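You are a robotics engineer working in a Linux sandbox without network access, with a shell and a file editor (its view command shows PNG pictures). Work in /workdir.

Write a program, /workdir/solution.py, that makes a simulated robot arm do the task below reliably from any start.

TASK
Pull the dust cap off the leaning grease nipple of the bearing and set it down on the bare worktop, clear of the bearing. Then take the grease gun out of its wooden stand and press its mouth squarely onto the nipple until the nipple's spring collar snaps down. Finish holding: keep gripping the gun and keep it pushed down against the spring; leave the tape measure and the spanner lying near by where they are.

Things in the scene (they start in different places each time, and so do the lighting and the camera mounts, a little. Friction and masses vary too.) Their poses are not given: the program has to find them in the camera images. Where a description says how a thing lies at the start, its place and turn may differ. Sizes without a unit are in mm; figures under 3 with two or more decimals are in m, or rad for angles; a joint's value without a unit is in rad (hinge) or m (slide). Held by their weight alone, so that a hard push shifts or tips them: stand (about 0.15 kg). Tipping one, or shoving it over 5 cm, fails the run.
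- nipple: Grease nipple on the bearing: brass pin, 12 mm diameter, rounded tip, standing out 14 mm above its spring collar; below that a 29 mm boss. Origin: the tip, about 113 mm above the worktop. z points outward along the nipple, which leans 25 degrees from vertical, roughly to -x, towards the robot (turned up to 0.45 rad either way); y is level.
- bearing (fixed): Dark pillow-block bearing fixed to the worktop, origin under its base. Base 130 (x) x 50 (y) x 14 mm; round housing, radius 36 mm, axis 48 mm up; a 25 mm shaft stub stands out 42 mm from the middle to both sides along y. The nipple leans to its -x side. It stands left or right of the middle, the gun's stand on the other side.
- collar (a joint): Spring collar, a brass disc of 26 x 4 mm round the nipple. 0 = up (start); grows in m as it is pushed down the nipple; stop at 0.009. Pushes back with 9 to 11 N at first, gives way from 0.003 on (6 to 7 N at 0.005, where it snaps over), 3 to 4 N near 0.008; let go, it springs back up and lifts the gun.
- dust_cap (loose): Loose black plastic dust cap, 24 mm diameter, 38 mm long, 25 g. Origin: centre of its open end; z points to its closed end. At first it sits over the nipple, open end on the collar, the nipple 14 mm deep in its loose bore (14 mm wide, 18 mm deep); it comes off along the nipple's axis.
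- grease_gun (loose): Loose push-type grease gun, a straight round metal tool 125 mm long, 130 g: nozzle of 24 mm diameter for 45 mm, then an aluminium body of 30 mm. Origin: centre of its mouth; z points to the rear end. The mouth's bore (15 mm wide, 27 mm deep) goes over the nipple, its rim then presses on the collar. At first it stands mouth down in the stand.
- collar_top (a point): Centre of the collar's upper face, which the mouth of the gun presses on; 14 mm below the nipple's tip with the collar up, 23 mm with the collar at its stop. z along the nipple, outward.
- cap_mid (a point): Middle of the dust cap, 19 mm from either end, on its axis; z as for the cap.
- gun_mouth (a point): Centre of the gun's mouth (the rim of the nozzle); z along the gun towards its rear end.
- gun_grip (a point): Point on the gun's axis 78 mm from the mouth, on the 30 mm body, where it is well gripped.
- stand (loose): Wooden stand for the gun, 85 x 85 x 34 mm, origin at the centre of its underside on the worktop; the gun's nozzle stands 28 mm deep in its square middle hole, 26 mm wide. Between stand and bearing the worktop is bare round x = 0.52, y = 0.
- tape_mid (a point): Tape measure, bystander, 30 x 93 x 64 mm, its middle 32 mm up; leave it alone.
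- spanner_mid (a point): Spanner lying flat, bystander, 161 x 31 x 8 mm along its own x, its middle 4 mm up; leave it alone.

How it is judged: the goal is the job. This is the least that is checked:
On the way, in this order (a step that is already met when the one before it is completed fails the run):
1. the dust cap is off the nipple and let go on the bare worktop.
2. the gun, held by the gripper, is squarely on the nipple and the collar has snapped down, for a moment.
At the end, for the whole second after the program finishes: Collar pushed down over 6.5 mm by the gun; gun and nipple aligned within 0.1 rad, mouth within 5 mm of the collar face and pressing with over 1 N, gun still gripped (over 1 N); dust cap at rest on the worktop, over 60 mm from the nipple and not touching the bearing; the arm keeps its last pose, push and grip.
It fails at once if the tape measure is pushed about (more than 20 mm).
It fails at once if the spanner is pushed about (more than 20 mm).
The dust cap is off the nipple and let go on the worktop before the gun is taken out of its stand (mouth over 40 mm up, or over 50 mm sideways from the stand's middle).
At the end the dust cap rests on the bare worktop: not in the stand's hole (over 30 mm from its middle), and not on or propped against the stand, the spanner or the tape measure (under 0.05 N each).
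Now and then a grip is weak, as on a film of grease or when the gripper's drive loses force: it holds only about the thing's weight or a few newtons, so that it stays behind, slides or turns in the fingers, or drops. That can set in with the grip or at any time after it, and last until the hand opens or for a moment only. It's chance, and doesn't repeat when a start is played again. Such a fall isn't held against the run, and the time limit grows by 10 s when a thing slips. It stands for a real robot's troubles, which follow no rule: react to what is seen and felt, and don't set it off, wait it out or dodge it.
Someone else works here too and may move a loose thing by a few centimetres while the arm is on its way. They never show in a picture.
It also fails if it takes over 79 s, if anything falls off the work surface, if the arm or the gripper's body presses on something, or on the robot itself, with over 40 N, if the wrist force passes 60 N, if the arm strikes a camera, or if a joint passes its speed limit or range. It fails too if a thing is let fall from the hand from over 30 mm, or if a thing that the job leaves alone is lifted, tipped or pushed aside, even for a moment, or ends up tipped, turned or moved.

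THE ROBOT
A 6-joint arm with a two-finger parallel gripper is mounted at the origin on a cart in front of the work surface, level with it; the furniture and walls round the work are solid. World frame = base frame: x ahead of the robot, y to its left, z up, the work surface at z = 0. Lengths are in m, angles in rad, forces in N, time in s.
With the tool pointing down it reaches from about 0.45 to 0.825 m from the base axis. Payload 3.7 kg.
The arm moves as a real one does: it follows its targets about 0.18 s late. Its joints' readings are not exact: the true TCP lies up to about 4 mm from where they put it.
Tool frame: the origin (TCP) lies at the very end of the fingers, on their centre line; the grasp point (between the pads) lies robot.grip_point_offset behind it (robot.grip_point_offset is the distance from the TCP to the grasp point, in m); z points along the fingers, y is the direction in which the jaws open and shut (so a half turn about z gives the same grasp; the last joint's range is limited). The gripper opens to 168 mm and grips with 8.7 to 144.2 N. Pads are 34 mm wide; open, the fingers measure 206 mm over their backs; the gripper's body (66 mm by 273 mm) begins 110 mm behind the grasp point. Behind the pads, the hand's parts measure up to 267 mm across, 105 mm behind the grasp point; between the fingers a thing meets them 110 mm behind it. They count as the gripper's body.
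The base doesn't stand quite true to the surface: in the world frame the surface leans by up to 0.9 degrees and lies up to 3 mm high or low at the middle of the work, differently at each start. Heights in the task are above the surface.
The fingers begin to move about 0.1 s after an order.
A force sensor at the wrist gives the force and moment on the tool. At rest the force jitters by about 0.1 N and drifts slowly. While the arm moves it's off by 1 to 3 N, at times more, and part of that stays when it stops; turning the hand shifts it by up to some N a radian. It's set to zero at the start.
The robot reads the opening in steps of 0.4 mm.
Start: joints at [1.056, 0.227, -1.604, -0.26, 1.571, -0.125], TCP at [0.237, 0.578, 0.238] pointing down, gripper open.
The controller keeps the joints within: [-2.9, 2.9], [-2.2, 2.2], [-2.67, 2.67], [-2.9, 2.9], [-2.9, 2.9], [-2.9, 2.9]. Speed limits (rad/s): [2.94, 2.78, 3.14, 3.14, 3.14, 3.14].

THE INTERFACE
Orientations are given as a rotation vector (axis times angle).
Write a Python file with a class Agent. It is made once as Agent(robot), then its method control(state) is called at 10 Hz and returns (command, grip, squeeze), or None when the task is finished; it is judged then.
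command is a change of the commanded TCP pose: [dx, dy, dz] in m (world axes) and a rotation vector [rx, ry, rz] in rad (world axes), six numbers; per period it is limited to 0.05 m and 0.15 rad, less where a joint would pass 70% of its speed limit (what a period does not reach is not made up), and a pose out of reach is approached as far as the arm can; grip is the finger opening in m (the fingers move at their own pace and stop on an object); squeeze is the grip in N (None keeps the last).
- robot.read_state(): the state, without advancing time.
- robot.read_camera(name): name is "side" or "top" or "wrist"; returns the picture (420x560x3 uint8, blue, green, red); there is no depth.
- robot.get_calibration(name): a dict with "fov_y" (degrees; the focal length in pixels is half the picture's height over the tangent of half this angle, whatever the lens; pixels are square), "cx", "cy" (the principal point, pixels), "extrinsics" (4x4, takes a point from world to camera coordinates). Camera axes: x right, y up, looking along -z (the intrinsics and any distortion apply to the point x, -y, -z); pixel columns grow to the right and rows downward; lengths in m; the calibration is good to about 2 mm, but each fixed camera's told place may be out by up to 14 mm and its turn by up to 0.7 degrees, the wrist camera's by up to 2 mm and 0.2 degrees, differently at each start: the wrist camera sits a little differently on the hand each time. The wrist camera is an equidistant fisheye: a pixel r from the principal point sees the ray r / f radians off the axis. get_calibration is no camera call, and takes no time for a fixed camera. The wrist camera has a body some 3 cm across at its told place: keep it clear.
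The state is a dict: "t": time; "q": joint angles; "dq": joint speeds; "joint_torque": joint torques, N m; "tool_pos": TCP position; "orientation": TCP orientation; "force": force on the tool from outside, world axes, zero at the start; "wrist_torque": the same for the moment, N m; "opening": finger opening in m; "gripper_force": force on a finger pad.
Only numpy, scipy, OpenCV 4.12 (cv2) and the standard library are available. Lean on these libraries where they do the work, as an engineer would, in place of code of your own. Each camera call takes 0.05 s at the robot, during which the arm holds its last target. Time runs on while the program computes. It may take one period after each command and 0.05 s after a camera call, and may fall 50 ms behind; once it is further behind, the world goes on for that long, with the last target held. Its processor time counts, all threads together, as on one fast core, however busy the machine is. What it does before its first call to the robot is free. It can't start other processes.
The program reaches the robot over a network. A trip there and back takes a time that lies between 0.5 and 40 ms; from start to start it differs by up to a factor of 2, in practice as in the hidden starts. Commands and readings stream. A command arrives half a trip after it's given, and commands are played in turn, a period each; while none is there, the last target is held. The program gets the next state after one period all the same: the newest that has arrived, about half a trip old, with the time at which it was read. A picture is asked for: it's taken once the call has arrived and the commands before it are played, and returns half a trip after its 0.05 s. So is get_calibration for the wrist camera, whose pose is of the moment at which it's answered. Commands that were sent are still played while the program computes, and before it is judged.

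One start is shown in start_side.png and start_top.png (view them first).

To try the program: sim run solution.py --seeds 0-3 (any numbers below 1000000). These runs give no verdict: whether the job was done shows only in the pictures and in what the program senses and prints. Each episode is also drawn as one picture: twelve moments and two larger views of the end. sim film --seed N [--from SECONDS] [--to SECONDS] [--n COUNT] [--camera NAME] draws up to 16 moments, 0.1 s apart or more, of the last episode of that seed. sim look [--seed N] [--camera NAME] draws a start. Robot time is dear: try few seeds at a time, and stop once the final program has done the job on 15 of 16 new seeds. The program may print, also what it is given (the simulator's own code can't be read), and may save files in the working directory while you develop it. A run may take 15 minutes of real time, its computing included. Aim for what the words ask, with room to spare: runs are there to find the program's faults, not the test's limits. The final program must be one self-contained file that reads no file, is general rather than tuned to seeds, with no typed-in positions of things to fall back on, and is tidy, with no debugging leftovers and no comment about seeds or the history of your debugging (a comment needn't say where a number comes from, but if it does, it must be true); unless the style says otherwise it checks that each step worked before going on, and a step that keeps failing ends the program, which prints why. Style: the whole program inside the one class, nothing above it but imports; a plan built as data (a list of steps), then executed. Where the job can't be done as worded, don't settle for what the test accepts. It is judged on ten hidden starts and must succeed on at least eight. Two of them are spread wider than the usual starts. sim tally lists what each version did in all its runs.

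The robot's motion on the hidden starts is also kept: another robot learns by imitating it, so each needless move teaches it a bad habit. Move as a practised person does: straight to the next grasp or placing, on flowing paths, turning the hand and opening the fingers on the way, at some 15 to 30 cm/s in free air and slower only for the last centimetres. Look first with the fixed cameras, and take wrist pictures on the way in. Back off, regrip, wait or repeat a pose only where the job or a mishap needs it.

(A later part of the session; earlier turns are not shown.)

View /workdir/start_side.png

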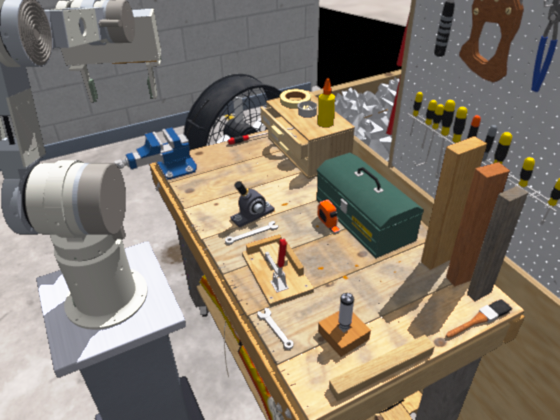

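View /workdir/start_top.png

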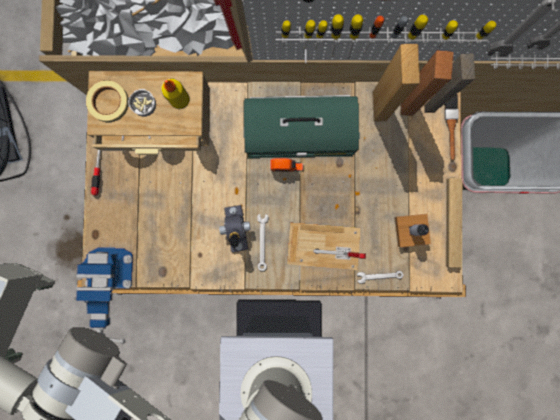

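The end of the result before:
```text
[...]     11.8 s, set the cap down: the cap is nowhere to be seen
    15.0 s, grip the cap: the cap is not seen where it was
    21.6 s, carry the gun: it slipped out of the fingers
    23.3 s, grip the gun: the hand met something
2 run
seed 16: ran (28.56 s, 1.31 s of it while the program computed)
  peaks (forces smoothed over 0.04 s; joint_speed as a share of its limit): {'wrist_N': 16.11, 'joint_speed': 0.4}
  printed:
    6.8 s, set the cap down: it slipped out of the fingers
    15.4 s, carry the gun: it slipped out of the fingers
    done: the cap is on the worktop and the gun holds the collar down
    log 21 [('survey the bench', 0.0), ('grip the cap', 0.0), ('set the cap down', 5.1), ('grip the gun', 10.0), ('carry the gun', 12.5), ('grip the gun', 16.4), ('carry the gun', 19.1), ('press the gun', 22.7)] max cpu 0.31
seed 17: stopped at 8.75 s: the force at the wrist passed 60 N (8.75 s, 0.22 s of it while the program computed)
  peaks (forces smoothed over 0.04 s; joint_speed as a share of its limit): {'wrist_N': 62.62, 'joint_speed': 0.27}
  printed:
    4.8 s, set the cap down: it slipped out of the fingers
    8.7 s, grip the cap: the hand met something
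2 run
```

```bash
cd /workdir; sim film --seed 17 --from 4 --to 8.8 --n 12 --camera wrist; sim film --seed 13 --from 6 --to 23.3 --n 16 --camera wrist; python3 show.py 20 9 17
```

View /workdir/a.png

```text
picture: /workdir/pics/part_1_17.png
picture: /workdir/pics/part_2_13.png
9 11.3 held_model [ 8.   0.6 69.8] [-0.096  0.001 -0.995] col  [1.   1.   0.53] [0.4 0.2 0.8]
10 13.1 held_model [ 8.3 -1.1 67.9] [-0.114  0.003 -0.993] col  [0.07 0.   0.39] [0.5 0.5 0.8]
10 13.1 held_model [ -4.7  -6.  113.7] [ 0.032  0.003 -0.999] col  [0.21  nan 0.7 ] [0.6 0.4 1.5]
10 13.1 bare_model [ 587.4 -373.5    3.9] [-0.018  0.001  1.   ] col [ 562.  -380.2  104. ] [1. 1.] [0.5 1.  2. ]
11 14.2 stand_model [598.5 167.8  -0.1] [-0.005  0.003  1.   ] col  [0.02 0.92] [0.3 2.3 2.2]
11 14.2 stand_model [598.7 169.7  -1.9] [-0.007  0.003  1.   ] col  [0.   0.93] [0.3 2.4 2.3]
11 14.2 gun_model [711.1 218.9  19.5] [-0.319 -0.948  0.003] col  [0.35 0.22] [1.3 2.7 1.9]
11 14.2 gun_model [ 361.4 -425.6   14.9] [0.225 0.974 0.   ] col  [ nan 0.79] [1.  1.1 2. ]
12 15.5 gun_model [ 394.4 -306.2   15. ] [-0.305 -0.952 -0.003] col  [nan  0.] [8. 8. 3.]
12 15.5 gun_model [ 438.6 -231.7   14.9] [-0.259 -0.966 -0.003] col  [ nan 0.12] [5.4 1.8 3. ]
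13 16.4 gun_model [ 395.9 -306.7   15. ] [-0.295 -0.956 -0.002] col  [ nan 0.02] [6.6 7.9 3. ]
13 16.4 gun_model [ 338.8 -243.7   15.3] [-0.343 -0.939 -0.003] col  [ nan 0.13] [2.  2.2 3. ]
14 16.6 gun_model [ 396.9 -306.9   15. ] [-0.254 -0.967 -0.003] col  [ nan 0.03] [5.6 7.9 3. ]
14 16.6 gun_model [ 456.1 -314.8   15. ] [-0.305 -0.952 -0.003] col  [nan  0.] [8. 8. 3.]
15 17.7 stand_model [600.1 157.6  -7.3] [-0.005  0.003  1.   ] col  [ nan 0.08] [4.3 3.6 3.7]
15 17.7 stand_model [631.1  80.8  -0.4] [-0.004  0.003  1.   ] col  [ nan 0.32] [1.9 3.  2.7]
15 17.7 gun_model [ 526.2 -151.1   17.6] [-0.271 -0.962  0.016] col  [1. 1.] [0.7 1.1 1.7]
15 17.7 gun_model [ 491.2 -270.7   17. ] [ 0.297  0.955 -0.011] col  [0.15 0.58] [0.8 0.8 1.9]
16 18.4 gun_model [ 524.6 -153.    17.8] [-0.273 -0.962  0.024] col  [1. 1.] [1.1 1.8 2.7]
17 18.9 gun_model [ 525.  -153.2   17.4] [-0.27  -0.962  0.037] col  [1. 1.] [0.5 0.9 2.2]
```

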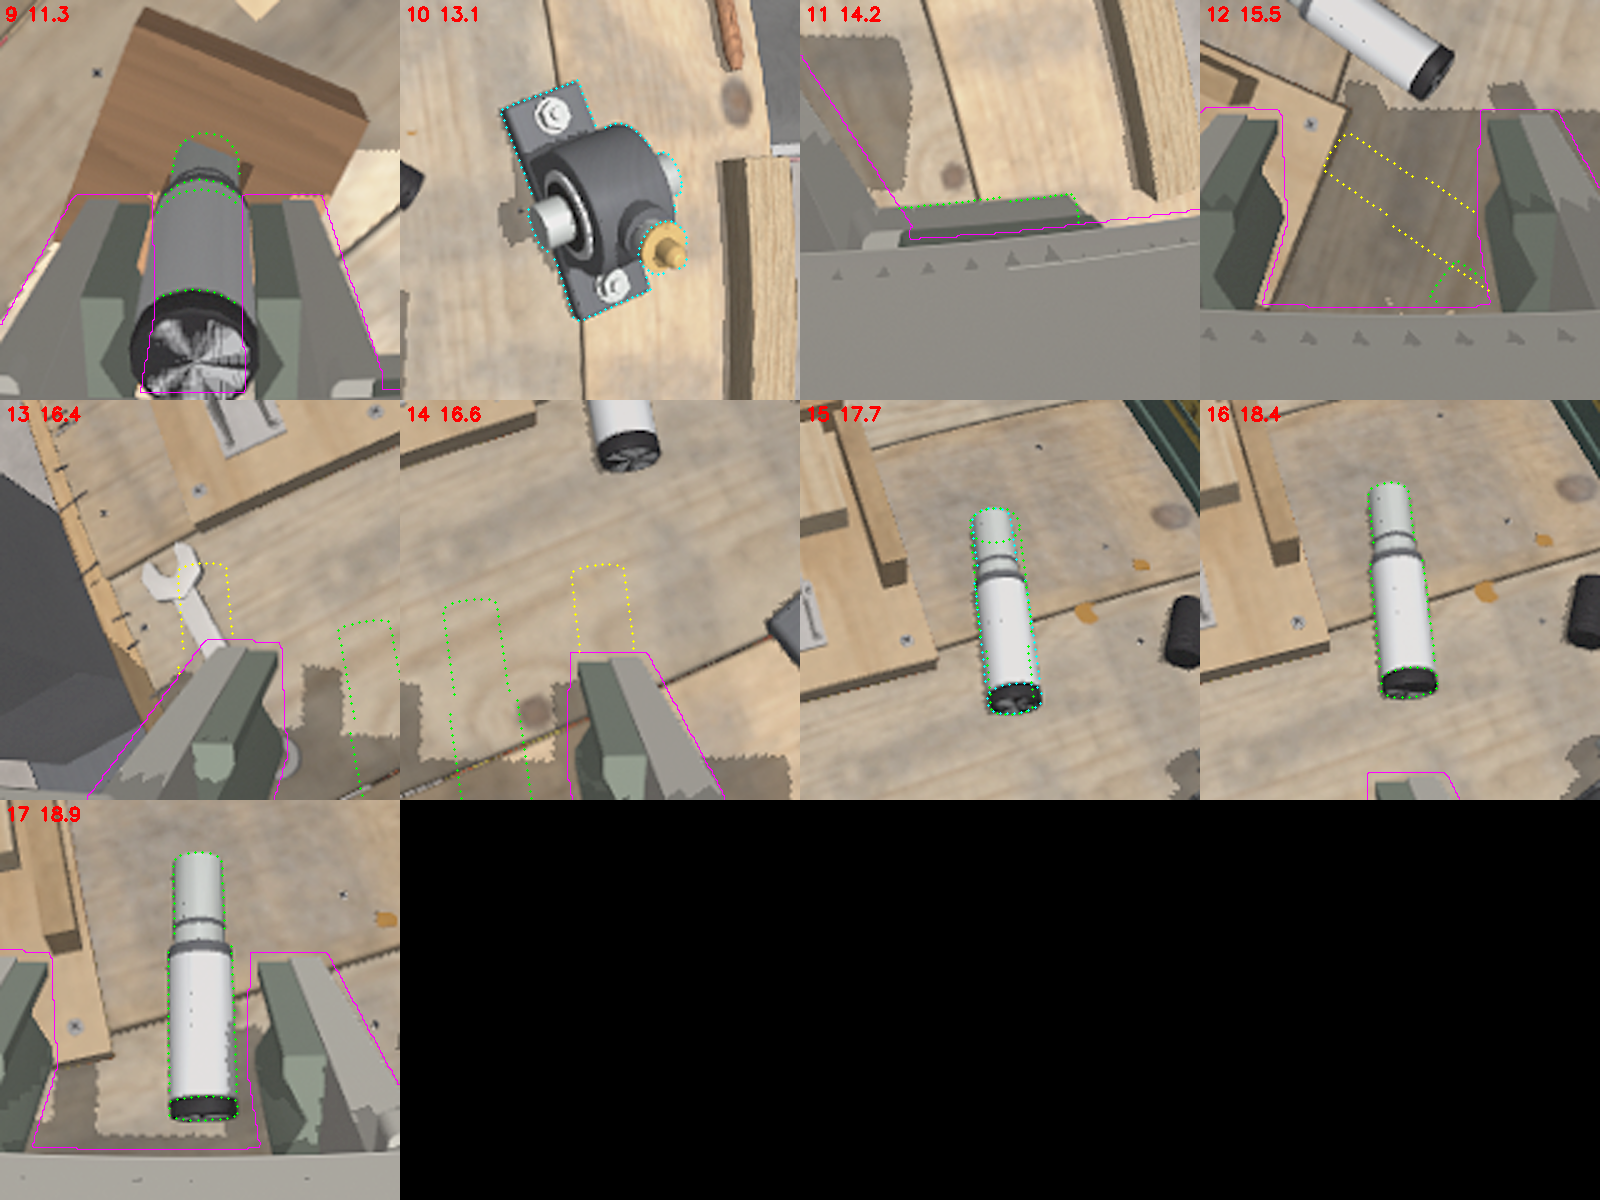

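```bash
cd /workdir && cat -n solution.py | sed -n 1,520p
```

```bash
cd /workdir && cat -n solution.py | sed -n 521,1100p
```

View /workdir/pics/part_1_17.png

View /workdir/pics/part_2_13.png

```text
     1	import itertools
     2	
     3	import cv2
     4	import numpy as np
     5	from scipy.ndimage import uniform_filter1d
     6	from scipy.optimize import least_squares
     7	
     8	
     9	class Agent:
    10	    """Takes the dust cap off a grease nipple, then presses a grease gun onto the nipple.
    11	
    12	    Things are found by fitting the outlines of simple solid models to the pictures.
    13	    Poses are 4x4 matrices. Each step of the plan is a generator that yields one arm
    14	    command per period and raises Mishap when its check fails.
    15	    """
    16	
    17	    class Mishap(Exception):
    18	        """A step did not work; the text says why."""
    19	
    20	    PERIOD = 0.1
    21	    PICTURE_AGE = 0.062             # s from the middle of an exposure to the first state after it
    22	    TRIES = 4
    23	
    24	    LEAN = np.radians(25)
    25	    COLLAR = 0.058                  # from the housing's axis to the collar's face
    26	    PIN = 0.014
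    27	    STROKE = 0.009
    28	    DEPTH_BIAS = 0.003              # the collar is felt this much further from the camera than it is seen
    29	    GUN_SEAT = 0.006                # height of the mouth in the stand
    30	    BARE_MIDDLE = np.array([0.52, 0.0, 0.0])
    31	    UP = np.array([0.0, 0.0, 1.0])
    32	    CELL, MAP_CORNER, MAP_SHAPE = 0.003, np.array([0.31, -0.54]), (150, 360)
    33	
    34	    FAST, NEAR = 0.30, 0.10         # m/s in free air and along an approach
    35	    TURN_RATE = 1.0                 # rad/s
    36	    FEED = 0.014                    # m/s over the nipple and against the collar
    37	    HOLD_FORCE = 13.0               # more than the collar's spring gives anywhere above its stop
    38	    BUMP_FORCE = 22.0
    39	    STIFFNESS = 25000.0             # N/m of the arm against its commanded pose
    40	
    41	    # Keep-out boxes (lowest corner, highest corner) round the bench's fixed furnishings.
    42	    FURNISHINGS = np.array([
    43	        [[0.378, -0.227, 0], [0.398, -0.185, 0.200]],   # clamp lever
    44	        [[0.370, -0.200, 0], [0.410, -0.095, 0.080]],   # clamp
    45	        [[0.345, -0.235, 0], [0.475, -0.030, 0.040]],   # clamp's board
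    46	        [[0.665, -0.220, 0], [0.840, 0.090, 0.120]],    # toolbox
    47	        [[0.695, -0.220, 0], [0.810, 0.090, 0.145]],    # its lid
    48	        [[0.720, -0.130, 0], [0.770, 0.000, 0.170]],    # its handle
    49	        [[0.665, 0.200, 0], [0.890, 0.530, 0.150]],     # drawers
    50	        [[0.740, 0.200, 0], [0.890, 0.530, 0.190]],     # things on them
    51	        [[0.760, 0.220, 0], [0.830, 0.290, 0.310]],     # bottle
    52	        [[0.760, -0.480, 0], [0.900, -0.260, 0.380]],   # planks
    53	        [[0.200, 0.410, 0], [0.410, 0.590, 0.135]],     # vise
    54	        [[0.890, -0.600, 0], [1.000, 0.600, 1.000]],    # back wall
    55	    ])
    56	
    57	    def __init__(self, robot):
    58	        cv2.setNumThreads(1)
    59	        self.robot = robot
    60	        self.build_models()
    61	        # "grip" is measured from the open end; "site" says where the thing is to be fetched
    62	        self.cap = {"name": "cap", "model": self.cap_model, "width": 0.024, "length": 0.038,
    63	                    "grip": 0.026, "opening": 0.06, "squeeze": 15.0, "site": None}
    64	        self.gun = {"name": "gun", "model": self.gun_model, "width": 0.030, "length": 0.125,
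    65	                    "grip": 0.078, "opening": 0.09, "squeeze": 80.0, "site": None}
    66	        # name, action, and the remedy after a mishap, which names the step to go on with
    67	        self.plan = [
    68	            ("survey the bench", self.survey, self.survey_again),
    69	            ("grip the cap", self.grip_cap, self.recover_cap),
    70	            ("set the cap down", self.set_cap_down, self.recover_cap),
    71	            ("leave the cap", self.leave_cap, self.recover_cap),
    72	            ("grip the gun", self.grip_gun, self.recover_gun),
    73	            ("carry the gun", self.carry_gun, self.recover_gun),
    74	            ("press the gun", self.press_gun, self.recover_press),
    75	        ]
    76	        self.runner = self.execute()
    77	        self.state = None
    78	        self.grip, self.squeeze = self.cap["opening"], self.cap["squeeze"]
    79	        self.item = None            # the thing being handled
    80	        self.held = None            # its pose in the tool frame while it is gripped
    81	        self.tape_box = np.zeros((0, 2, 3))
    82	        self.under_way = False      # the path to the next thing has been started already
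    83	        self.regrips = 0
    84	        self.rest_force = np.zeros(3)   # the wrist's reading at the start of the present path
    85	
    86	    def control(self, state):
    87	        self.state = state
    88	        command = next(self.runner, None)
    89	        return None if command is None else (command, self.grip, self.squeeze)
    90	
    91	    def execute(self):
    92	        self.target = self.tool()
    93	        names = [name for name, _, _ in self.plan]
    94	        failures = dict.fromkeys(names, 0)
    95	        index, mending = 0, False
    96	        while index < len(self.plan):
    97	            name, action, remedy = self.plan[index]
    98	            try:
    99	                if mending:
   100	                    index, mending = names.index((yield from remedy())), False
   101	                else:
   102	                    yield from action()
   103	                    index += 1
   104	            except self.Mishap as mishap:
   105	                failures[name] += 1
   106	                print(f"{self.state['t']:.1f} s, {name}: {mishap}")
   107	                yield self.halt()
   108	                if failures[name] == self.TRIES:
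   109	                    print(f"giving up: '{name}' failed {self.TRIES} times")
   110	                    return
   111	                mending, self.under_way = True, False
   112	        print("done: the cap is on the worktop and the gun holds the collar down")
   113	
   114	    # ---------------------------------------------------------------- steps
   115	
   116	    def survey(self):
   117	        """Finds the bearing and the gun's stand in the top picture."""
   118	        self.calibration = {name: self.robot.get_calibration(name) for name in ("top", "wrist")}
   119	        self.mount = np.linalg.inv(self.calibration["wrist"]["extrinsics"] @ self.tool())
   120	        self.top_error = np.zeros(3)
   121	        self.overview = self.top_view()
   122	        self.bearing = self.find_on_bench(self.overview, self.capped_model)
   123	        self.stand = self.find_on_bench(self.overview, self.stand_model)
   124	        if self.bearing is None or self.stand is None:
   125	            raise self.Mishap("the bearing and the gun's stand are not both in the top picture")
   126	        self.bearing_from_above, self.stand_from_above = self.bearing["pose"][:3, 3], self.stand["pose"]
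   127	        self.on_nipple = self.site(self.capped_model, self.bearing, self.collar_on_bearing)
   128	        self.in_stand = self.site(self.stand_model, self.stand, self.pose([0, 0, self.GUN_SEAT]))
   129	        self.cap["site"], self.gun["site"] = self.on_nipple, self.in_stand
   130	        yield from ()
   131	
   132	    def grip_cap(self):
   133	        self.aim_at(self.cap, [])
   134	        yield from self.fetch((0.24, 0.12, 0.045))
   135	        self.map_clutter()
   136	
   137	    def set_cap_down(self):
   138	        """Draws the cap off along the nipple, puts it on a bare spot and lets go."""
   139	        cap = self.target @ self.held
   140	        lift = 0.05 * cap[:3, 2] if self.near_nipple(cap) else [0, 0, max(0.12 - cap[2, 3], 0.01)]
   141	        self.set_path([self.shifted(self.target, lift)], self.bare_spot())
   142	        if np.linalg.norm(self.stand["pose"][:3, 3] - self.BARE_MIDDLE) < 0.24:
   143	            yield from self.follow(0.09)
   144	            if self.track(self.wrist_view(), self.stand_model, self.stand):
   145	                self.goal = self.bare_spot()[-1]
   146	        yield from self.follow(0.002)
   147	        yield from self.lower_until_touch(0.022)
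   148	        self.cap_put = self.tool() @ self.held
   149	        yield from self.let_go()
   150	
   151	    def leave_cap(self):
   152	        """Rises towards the gun, and checks on the way that the cap stayed where it was put."""
   153	        distance = np.linalg.norm((self.stand["pose"] - self.target)[:2, 3])
   154	        rise = np.interp(distance, (0.12, 0.35), (0.16, 0.1))
   155	        self.aim_at(self.gun, [self.shifted(self.target, self.UP * rise)])
   156	        yield from self.follow(self.to_go[0] - 0.07)
   157	        view = self.wrist_view()
   158	        if not self.track(view, self.cap_model, self.estimate(self.cap_put, 0.004, 0.05, 0.05), search=False):
   159	            fallen = self.find_fallen(view, self.cap)
   160	            if fallen is None or not self.lies_clear(fallen["pose"]):
   161	                raise self.Mishap("the cap is not where it was put")
   162	        self.under_way = True
   163	
   164	    def grip_gun(self):
   165	        if not self.under_way:
   166	            self.aim_at(self.gun, [])
   167	        yield from self.fetch((0.22, 0.11, 0.035))
   168	
   169	    def carry_gun(self):
   170	        """Lifts the gun clear and brings its mouth in line just above the nipple."""
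   171	        self.spin, _ = self.nipple_spin(self.held)
   172	
   173	        def poses():
   174	            mouth = self.seat() @ self.pose([0, 0, self.PIN + 0.006])
   175	            return self.approach(mouth, self.held, 0.04 * mouth[:3, 2])
   176	
   177	        gun = self.target @ self.held
   178	        lift = 0.03 * gun[:3, 2] if self.near_nipple(gun) else [0, 0, max(0.12 - gun[2, 3], 0.01)]
   179	        self.set_path([self.shifted(self.target, lift)], poses())
   180	        if self.over_stand(gun):
   181	            yield from self.follow(self.to_go[0] - 0.045, self.check_firm)
   182	            if self.track_held(self.wrist_view()) > 0.006:
   183	                raise self.Mishap("it stays behind in the stand")
   184	            yield from self.follow(self.to_go[0] - 0.1, self.check_firm)
   185	        for distance in (0.2, 0.045):
   186	            yield from self.follow(distance)
   187	            self.look_at_nipple()
   188	            self.goal = poses()[-1]
   189	        yield from self.follow()
   190	        if not self.look_at_nipple():
   191	            raise self.Mishap("the nipple is not seen")
   192	        self.free_force = self.state["force"]
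   193	
   194	    def press_gun(self):
   195	        """Feeds the gun along the nipple, yielding sideways, until the collar is on its stop."""
   196	        line = self.seat()
   197	        axis = line[:3, 2]
   198	        yield from self.line_up(line)
   199	        touch, peak, dip, steady, blocked = None, 0.0, np.inf, 0, 0
   200	        while steady < 3:
   201	            self.check_held()
   202	            off_line = (self.tool() @ self.held - line)[:3, 3]
   203	            height = off_line @ axis
   204	            ordered = (self.target @ self.held - line)[:3, 3] @ axis
   205	            force = self.state["force"] - self.free_force
   206	            push = force @ axis
   207	            side = force - push * axis
   208	            excess = max(np.linalg.norm(side) - 2 - 0.15 * abs(push), 0.0)
   209	            give = side / (np.linalg.norm(side) + 1e-9) * min(excess / self.STIFFNESS, 0.0006)
   210	            line = self.shifted(line, give)
   211	            if push < 1.5 and dip > peak:
   212	                touch, peak = None, 0.0
   213	            elif touch is None and push > 3.5 and height < (0.003 if excess > 0 else 0.008):
   214	                touch = height
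   215	            if touch is None:
   216	                feed, jammed = self.FEED * self.PERIOD, push > 3.5 or excess > 3
   217	                if height < -0.011:
   218	                    raise self.Mishap("the collar is not felt")
   219	            else:
   220	                travel = touch - height
   221	                peak, dip = (max(peak, push), dip) if travel < 0.004 else (peak, min(dip, push))
   222	                snapped = dip < 0.8 * peak
   223	                if travel > (self.STROKE + 0.003 if snapped else 0.008 if peak > 7.5 else 0.003):
   224	                    raise self.Mishap("it slides in the fingers")
   225	                feed = self.collar_feed(ordered - (touch - self.STROKE), push)
   226	                jammed = (not snapped or travel < 0.007) and push > self.HOLD_FORCE + 1
   227	                steady = steady + 1 if snapped and travel > 0.007 and 0 < push - self.HOLD_FORCE < 10 else 0
   228	            if jammed:
   229	                feed, blocked = min(ordered - height + 0.0008, 0.0004), blocked + 1
   230	                if blocked > 15:
   231	                    raise self.Mishap("it does not go down the nipple")
   232	            centring = (0.0 if excess > 0 or steady else 0.15) * (off_line - height * axis)
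   233	            yield self.command(self.shifted(self.target, give - centring - feed * axis))
   234	        self.track_held(self.wrist_view())
   235	        if (self.tool() @ self.held)[:3, 2] @ axis < np.cos(0.06):
   236	            raise self.Mishap("it is not square on the nipple")
   237	        if (self.state["force"] - self.free_force) @ axis < 0.75 * self.HOLD_FORCE:
   238	            raise self.Mishap("the push does not last")
   239	
   240	    # ---------------------------------------------------------------- remedies
   241	
   242	    def survey_again(self):
   243	        yield self.command(self.target)
   244	        return "survey the bench"
   245	
   246	    def recover_cap(self):
   247	        if self.held is not None:
   248	            return "set the cap down"
   249	        self.grip = self.cap["opening"]
   250	        if self.cap["site"] is self.on_nipple and np.linalg.norm((self.target - self.collar())[:3, 3]) < 0.13:
   251	            yield from self.go_to(self.approach(self.collar() @ self.spin, self.hold, 0.065 * self.collar()[:3, 2])[0])
   252	            if self.track(self.wrist_view(), self.capped_model, self.bearing):
   253	                return "grip the cap"
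   254	        self.map_clutter()
   255	        yield from self.hunt(self.cap)
   256	        return "grip the gun" if self.lies_clear(self.cap["site"]["estimate"]["pose"]) else "grip the cap"
   257	
   258	    def recover_gun(self):
   259	        if self.held is not None:
   260	            self.track_held(self.wrist_view())
   261	            gun = self.target @ self.held
   262	            if not self.over_stand(gun):
   263	                return "carry the gun"
   264	            back = self.place_of(self.in_stand)[:3, 3] + self.UP * 0.005 - gun[:3, 3]
< truncated lines 265-278 >
...self.command(self.target)
   279	        slip = self.track_held(self.wrist_view())
   280	        seat = self.seat()
   281	        mouth = self.apply(np.linalg.inv(seat), (self.tool() @ self.held)[:3, 3])
   282	        loose = slip > 0.002 or self.state["gripper_force"] < 0.5 * self.squeeze
   283	        if not loose or mouth[2] > 0.006 or np.linalg.norm(mouth[:2]) > 0.006:
   284	            return "carry the gun"
   285	        if mouth[2] < -0.002:       # let the collar up first, lest it flick the gun off
   286	            yield from self.go_to(self.shifted(self.target, -mouth[2] * seat[:3, 2]))
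   287	        self.regrips += 1
   288	        self.grip = self.gun["width"] + 0.006 * self.regrips
   289	        for _ in range(1 + self.regrips):
   290	            yield self.command(self.target)
   291	        astray = self.gun["grip"] - self.grip_height(np.linalg.inv(self.target) @ seat)
   292	        if abs(astray) > 0.016:
   293	            yield from self.go_to(self.shifted(self.target, astray * seat[:3, 2]))
   294	        self.grip = 0.0
   295	        yield self.command(self.target)
   296	        yield from self.close_on(seat)
   297	        self.held_prior = self.in_hand(self.held, 0.0006, 0.0006, 0.12, pivot=0.0)
   298	        self.track_held(self.wrist_view(), search=False)
   299	        self.held_prior = self.in_hand(self.held)
   300	        return "press the gun"
   301	
   302	    def hunt(self, item):
   303	        """Finds a lost thing: from just above, or else in the top picture with the arm swung aside."""
   304	        azimuth = np.arctan2(self.target[1, 3], self.target[0, 3])
   305	        here = self.coordinates(self.target)
   306	        aside = (azimuth + (0.75 if azimuth < 0.25 else -0.75), 1.15)
   307	        lookouts = [(np.r_[here[:2], max(here[2], 0.2), here[3:]], self.wrist_view)] + [
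   308	            (np.array([0.55 * np.cos(a), 0.55 * np.sin(a), 0.28, 0, 0, a]), self.top_view) for a in aside]
   309	        for lookout, camera in lookouts:
   310	            yield from self.go_to(self.pose_at(lookout))
   311	            view = camera()
   312	            if item is self.gun and self.seen_in_stand(view):
   313	                item["site"] = self.in_stand
   314	                return
   315	            fallen = self.find_fallen(view, item)
   316	            if fallen is not None:
   317	                item["site"] = self.site(item["model"], fallen, np.eye(4))
   318	                return
   319	        raise self.Mishap(f"the {item['name']} is nowhere to be seen")
   320	
   321	    # ---------------------------------------------------------------- gripping and placing
   322	
   323	    @staticmethod
   324	    def site(model, estimate, seat):
   325	        """Where a thing is fetched from: the model to look for, its pose, and the thing's seat on it."""
   326	        return {"model": model, "estimate": estimate, "seat": seat}
   327	
   328	    def place_of(self, site):
   329	        """The thing's pose, its x axis turned to point ahead if it stands and up if it lies."""
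   330	        pose = site["estimate"]["pose"] @ site["seat"]
   331	        side = np.cross(pose[:3, 2], self.UP if self.is_lying(pose) else [1, 0, 0])
   332	        pose[:3, 1] = side / np.linalg.norm(side)
   333	        pose[:3, 0] = np.cross(pose[:3, 1], pose[:3, 2])
   334	        return pose
   335	
   336	    @staticmethod
   337	    def is_lying(pose):
   338	        return abs(pose[2, 2]) < 0.7
   339	
   340	    def grasp(self, item, slant, beside=0.0):
   341	        """Pose in the tool frame of a thing whose open end is slanted towards the camera."""
   342	        return (self.pose([0, 0, -self.robot.grip_point_offset], [0, slant, 0])
   343	                @ self.flip @ self.pose([-beside, 0, -item["grip"]]))
   344	
   345	    def grip_height(self, held):
   346	        """How far from its open end a thing is gripped."""
   347	        return ([0, 0, -self.robot.grip_point_offset] - held[:3, 3]) @ held[:3, 2]
   348	
   349	    def approach(self, thing, hold, back):
   350	        """Tool poses that have the thing shifted by back, and then in place."""
   351	        tool = thing @ np.linalg.inv(hold)
   352	        return [self.shifted(tool, back), tool]
   353	
   354	    def grasp_poses(self, spin, hold):
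   355	        """Tool poses above and on the thing being fetched, where it is now believed to be."""
   356	        thing = self.place_of(self.item["site"])
   357	        clear = self.item["length"] - self.item["grip"] + 0.055
   358	        return self.approach(thing @ spin, hold, self.UP * 0.12 if self.is_lying(thing) else clear * thing[:3, 2])
   359	
   360	    def choose_grasp(self):
   361	        """The hand's turn about the thing and the thing's pose in the hand; the gun's must suit the nipple too."""
   362	        item, is_gun = self.item, self.item is self.gun
   363	        if self.is_lying(self.place_of(item["site"])):
   364	            slants = np.radians([50, 60, 75, 90] if is_gun else [90])
   365	            tips = self.robot.grip_point_offset * np.sin(slants) + 0.017 * np.cos(slants)
   366	            holds = [self.grasp(item, slant, tip + 0.005 - item["width"] / 2) for slant, tip in zip(slants, tips)]
   367	            # A lying thing may be taken a little askew, since the closing fingers turn it into line.
   368	            middle = self.pose([0, 0, item["grip"]])
   369	            skews = ((0, 0.0), (-0.35, 0.4), (0.35, 0.4)) if is_gun else ((0, 0.0), (np.pi, 0.0))
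   370	            spins = [(middle @ self.pose(turn=[skew, 0, 0]) @ np.linalg.inv(middle), cost) for skew, cost in skews]
   371	        else:
   372	            holds = [self.grasp(item, slant) for slant in np.radians([6, 12, 18, 25] if is_gun else [12, 18, 25])]
   373	            spins = [(self.pose(turn=[0, 0, angle]), 0.0 if is_gun else 0.1 * abs(angle))
   374	                     for angle in np.linspace(-1.6, 1.6, 13)]
   375	        later = [self.nipple_spin(hold)[1] if is_gun else 0.0 for hold in holds]
   376	        return self.cheapest(((spin, hold), self.grasp_poses(spin, hold), cost + then)
   377	                             for (spin, cost), (hold, then) in itertools.product(spins, zip(holds, later)))
   378	
   379	    def aim_at(self, item, departure):
   380	        """Lays the path to the thing; straight down on it if the hand is above it already."""
   381	        self.item = item
   382	        self.spin, self.hold = self.choose_grasp()
   383	        above, on = self.grasp_poses(self.spin, self.hold)
   384	        back = (above - on)[:3, 3]
   385	        beside = np.linalg.norm(np.cross((self.target - on)[:3, 3], back)) / np.linalg.norm(back)
   386	        turned = np.linalg.norm((self.coordinates(self.target) - self.coordinates(on))[3:])
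   387	        self.set_path(departure, [on] if beside < 0.006 and turned < 0.3 else [above, on])
   388	
   389	    def fetch(self, looks):
   390	        """Follows the path in, correcting it from wrist pictures at the given distances, and grips."""
   391	        item, site = self.item, self.item["site"]
   392	        self.grip = item["width"] + 0.03 if self.is_lying(self.place_of(site)) else item["opening"]
   393	        self.squeeze = item["squeeze"]
   394	        for distance in [look for look in looks[:-1] if look < self.to_go[self.progress] - 0.02] + [looks[-1]]:
   395	            yield from self.follow(distance)
   396	            if not self.track(self.wrist_view(), site["model"], site["estimate"]) and distance < 0.15:
   397	                yield from self.follow(distance - 0.02)
   398	                if not self.track(self.wrist_view(), site["model"], site["estimate"]):
   399	                    raise self.Mishap(f"the {item['name']} is not seen where it was")
   400	            poses = self.grasp_poses(self.spin, self.hold)
   401	            shift = np.linalg.norm((poses[-1] - self.goal)[:3, 3])
   402	            if distance > 0.1 and shift > 0.008 and self.strain(poses) > 0.3:
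   403	                self.spin, self.hold = self.choose_grasp()
   404	            self.goal = self.grasp_poses(self.spin, self.hold)[-1]
   405	        if shift < 0.004:
   406	            self.grip = item["width"] + 0.018
   407	        yield from self.follow()
   408	        self.grip = 0.0
   409	        yield self.command(self.target)
   410	        if item is self.gun:        # a still picture, before the fingers get there
   411	            self.track(self.wrist_view(), site["model"], site["estimate"], search=False)
   412	        yield from self.close_on(self.place_of(site))
   413	
   414	    def close_on(self, thing):
   415	        """Waits for the closing fingers to stop on the thing, and notes how it sits between them."""
   416	        self.held = None
   417	        for period in range(15):
   418	            before = self.state["opening"]
   419	            yield self.command(self.target)
   420	            if period > 0 and before - self.state["opening"] < 0.001:
   421	                break
   422	        if abs(self.state["opening"] - self.item["width"]) > 0.004:
   423	            raise self.Mishap(f"the fingers closed to {1000 * self.state['opening']:.0f} mm")
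   424	        seen = np.linalg.inv(self.tool()) @ thing
   425	        axis = seen[:3, 2]
   426	        gripped = seen[:3, 3] + self.grip_height(seen) * axis
   427	        self.held = (self.pose(gripped * [1, 0, 1], [0, np.arctan2(-axis[0], -axis[2]), 0])
   428	                     @ self.flip @ self.pose([0, 0, -self.grip_height(seen)]))
   429	        self.held_prior = self.in_hand(self.held)
   430	
   431	    def let_go(self):
   432	        self.grip, self.held = self.item["width"] + 0.018, None
   433	        for _ in range(2):
   434	            yield self.command(self.target)
   435	
   436	    def check_held(self):
   437	        if self.held is not None and self.state["opening"] < self.item["width"] - 0.004:
   438	            self.held = None
   439	            raise self.Mishap("it slipped out of the fingers")
   440	
   441	    def check_firm(self):
   442	        if self.state["gripper_force"] < 0.15 * self.squeeze:
   443	            raise self.Mishap("the grip has gone weak")
   444	
   445	    def lower_until_touch(self, limit, step=0.0008):
   446	        rest = self.state["force"][2]
   447	        for _ in range(round(limit / step)):
   448	            self.check_held()
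   449	            if self.state["force"][2] - rest > 2.5:
   450	                yield self.command(self.shifted(self.target, self.UP * ((self.tool() - self.target)[2, 3] + 0.0007)))
   451	                return
   452	            if self.tool()[2, 3] < 0.008 + self.level(self.tool()[:3, 3]):
   453	                return              # the cap has been pushed up between the fingers, so it is down
   454	            yield self.command(self.shifted(self.target, -self.UP * step))
   455	        raise self.Mishap("the worktop is not felt")
   456	
   457	    def collar_feed(self, to_stop, push):
   458	        """This period's advance: briskly to just short of the collar's stop, then by the force."""
   459	        creep = np.interp(push - self.HOLD_FORCE, (-7, -5, 0, 1, 8, 20), (3e-4, 1e-4, 7e-5, 0, 0, -3e-4))
   460	        return np.clip(to_stop, creep, self.FEED * self.PERIOD) if to_stop > 0 and creep > 0 else creep
   461	
   462	    def line_up(self, line):
   463	        """Turns the gun about its mouth and shifts it sideways until it lies on the line's z axis."""
   464	        gun = np.linalg.inv(line) @ self.target @ self.held
   465	        turn = cv2.Rodrigues(gun[:3, :3])[0].ravel()
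   466	        periods = int(max(np.linalg.norm(turn) / 0.025, np.linalg.norm(gun[:2, 3]) / 0.001) + 0.5)
   467	        for left in np.linspace(1, 0, max(periods, 1) + 1)[1:]:
   468	            pose = self.pose(gun[:3, 3] * [left, left, 1], left * turn)
   469	            yield self.command(line @ pose @ np.linalg.inv(self.held))
   470	
   471	    def nipple_spin(self, hold):
   472	        """The hand's turn about the nipple and its cost.
   473	
   474	        The jaws should close mostly along the lean, so that a loosened gun rests on a pad.
   475	        """
   476	        collar = self.collar() @ self.pose([0, 0, -self.STROKE])
   477	        costs = {}
   478	        for angle in np.linspace(-1.76, 1.76, 17):
   479	            poses = self.approach(collar @ self.pose(turn=[0, 0, angle]), hold, 0.07 * collar[:3, 2])
   480	            costs[angle] = (self.strain(poses) + 0.4 * abs(abs(angle) - 1.1)
   481	                            + 0.05 * abs(self.arm(poses[1])["roll"]))
   482	        angle = min(costs, key=costs.get)
   483	        return self.pose(turn=[0, 0, angle]), costs[angle]
   484	
   485	    def collar(self):
   486	        return self.bearing["pose"] @ self.collar_on_bearing
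   487	
   488	    def seat(self):
   489	        """The held gun's pose when its mouth just touches the raised collar."""
   490	        seat = self.collar() @ self.spin
   491	        ray = seat[:3, 3] - (seat @ np.linalg.inv(self.held) @ self.mount)[:3, 3]
   492	        return self.shifted(seat, self.DEPTH_BIAS * ray / np.linalg.norm(ray))
   493	
   494	    def near_nipple(self, thing):
   495	        return np.linalg.norm((thing - self.collar())[:3, 3]) < 0.04
   496	
   497	    def over_stand(self, gun):
   498	        x, y, z = (gun - self.place_of(self.in_stand))[:3, 3]
   499	        return np.hypot(x, y) < 0.012 and z < 0.12 and not self.is_lying(gun)
   500	
   501	    def level(self, point):
   502	        """Height of the worktop under the point, going by the bearing's base."""
   503	        normal, origin = self.bearing["pose"][:3, 2], self.bearing["pose"][:3, 3]
   504	        return np.clip(origin[2] - normal[:2] @ (point - origin)[:2], -0.008, 0.008)
   505	
   506	    def bare_spot(self):
   507	        """Tool poses that bring the cap to just above a spot with room for the fingers and the hand."""
   508	        rest = np.eye(4)
   509	        if self.is_lying(self.place_of(self.cap["site"])):
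   510	            rest = self.pose([self.cap["grip"], 0, self.cap["width"] / 2], [0, -np.pi / 2, 0])
   511	        options = []
   512	        for x, y, yaw in itertools.product((-0.015, 0, 0.015), np.linspace(-0.04, 0.04, 5), (-0.3, 0, 0.3)):
   513	            spot = self.pose(self.BARE_MIDDLE + [x, y, 0.5 * self.level(self.BARE_MIDDLE)], [0, 0, yaw])
   514	            room = self.room_at(self.apply(spot, np.array([[0, -0.025, 0], [0, 0, 0], [0, 0.025, 0]])))
   515	            poses = self.approach(self.shifted(spot @ rest, self.UP * 0.004), self.held, self.UP * 0.06)
   516	            options.append((poses, poses, 30 * max(0.0, 0.045 - room) + 4 * np.hypot(x, y)))
   517	        return self.cheapest(options)
   518	
   519	    def lies_clear(self, cap):
   520	        """Whether a fallen cap has bare worktop all round it."""
```

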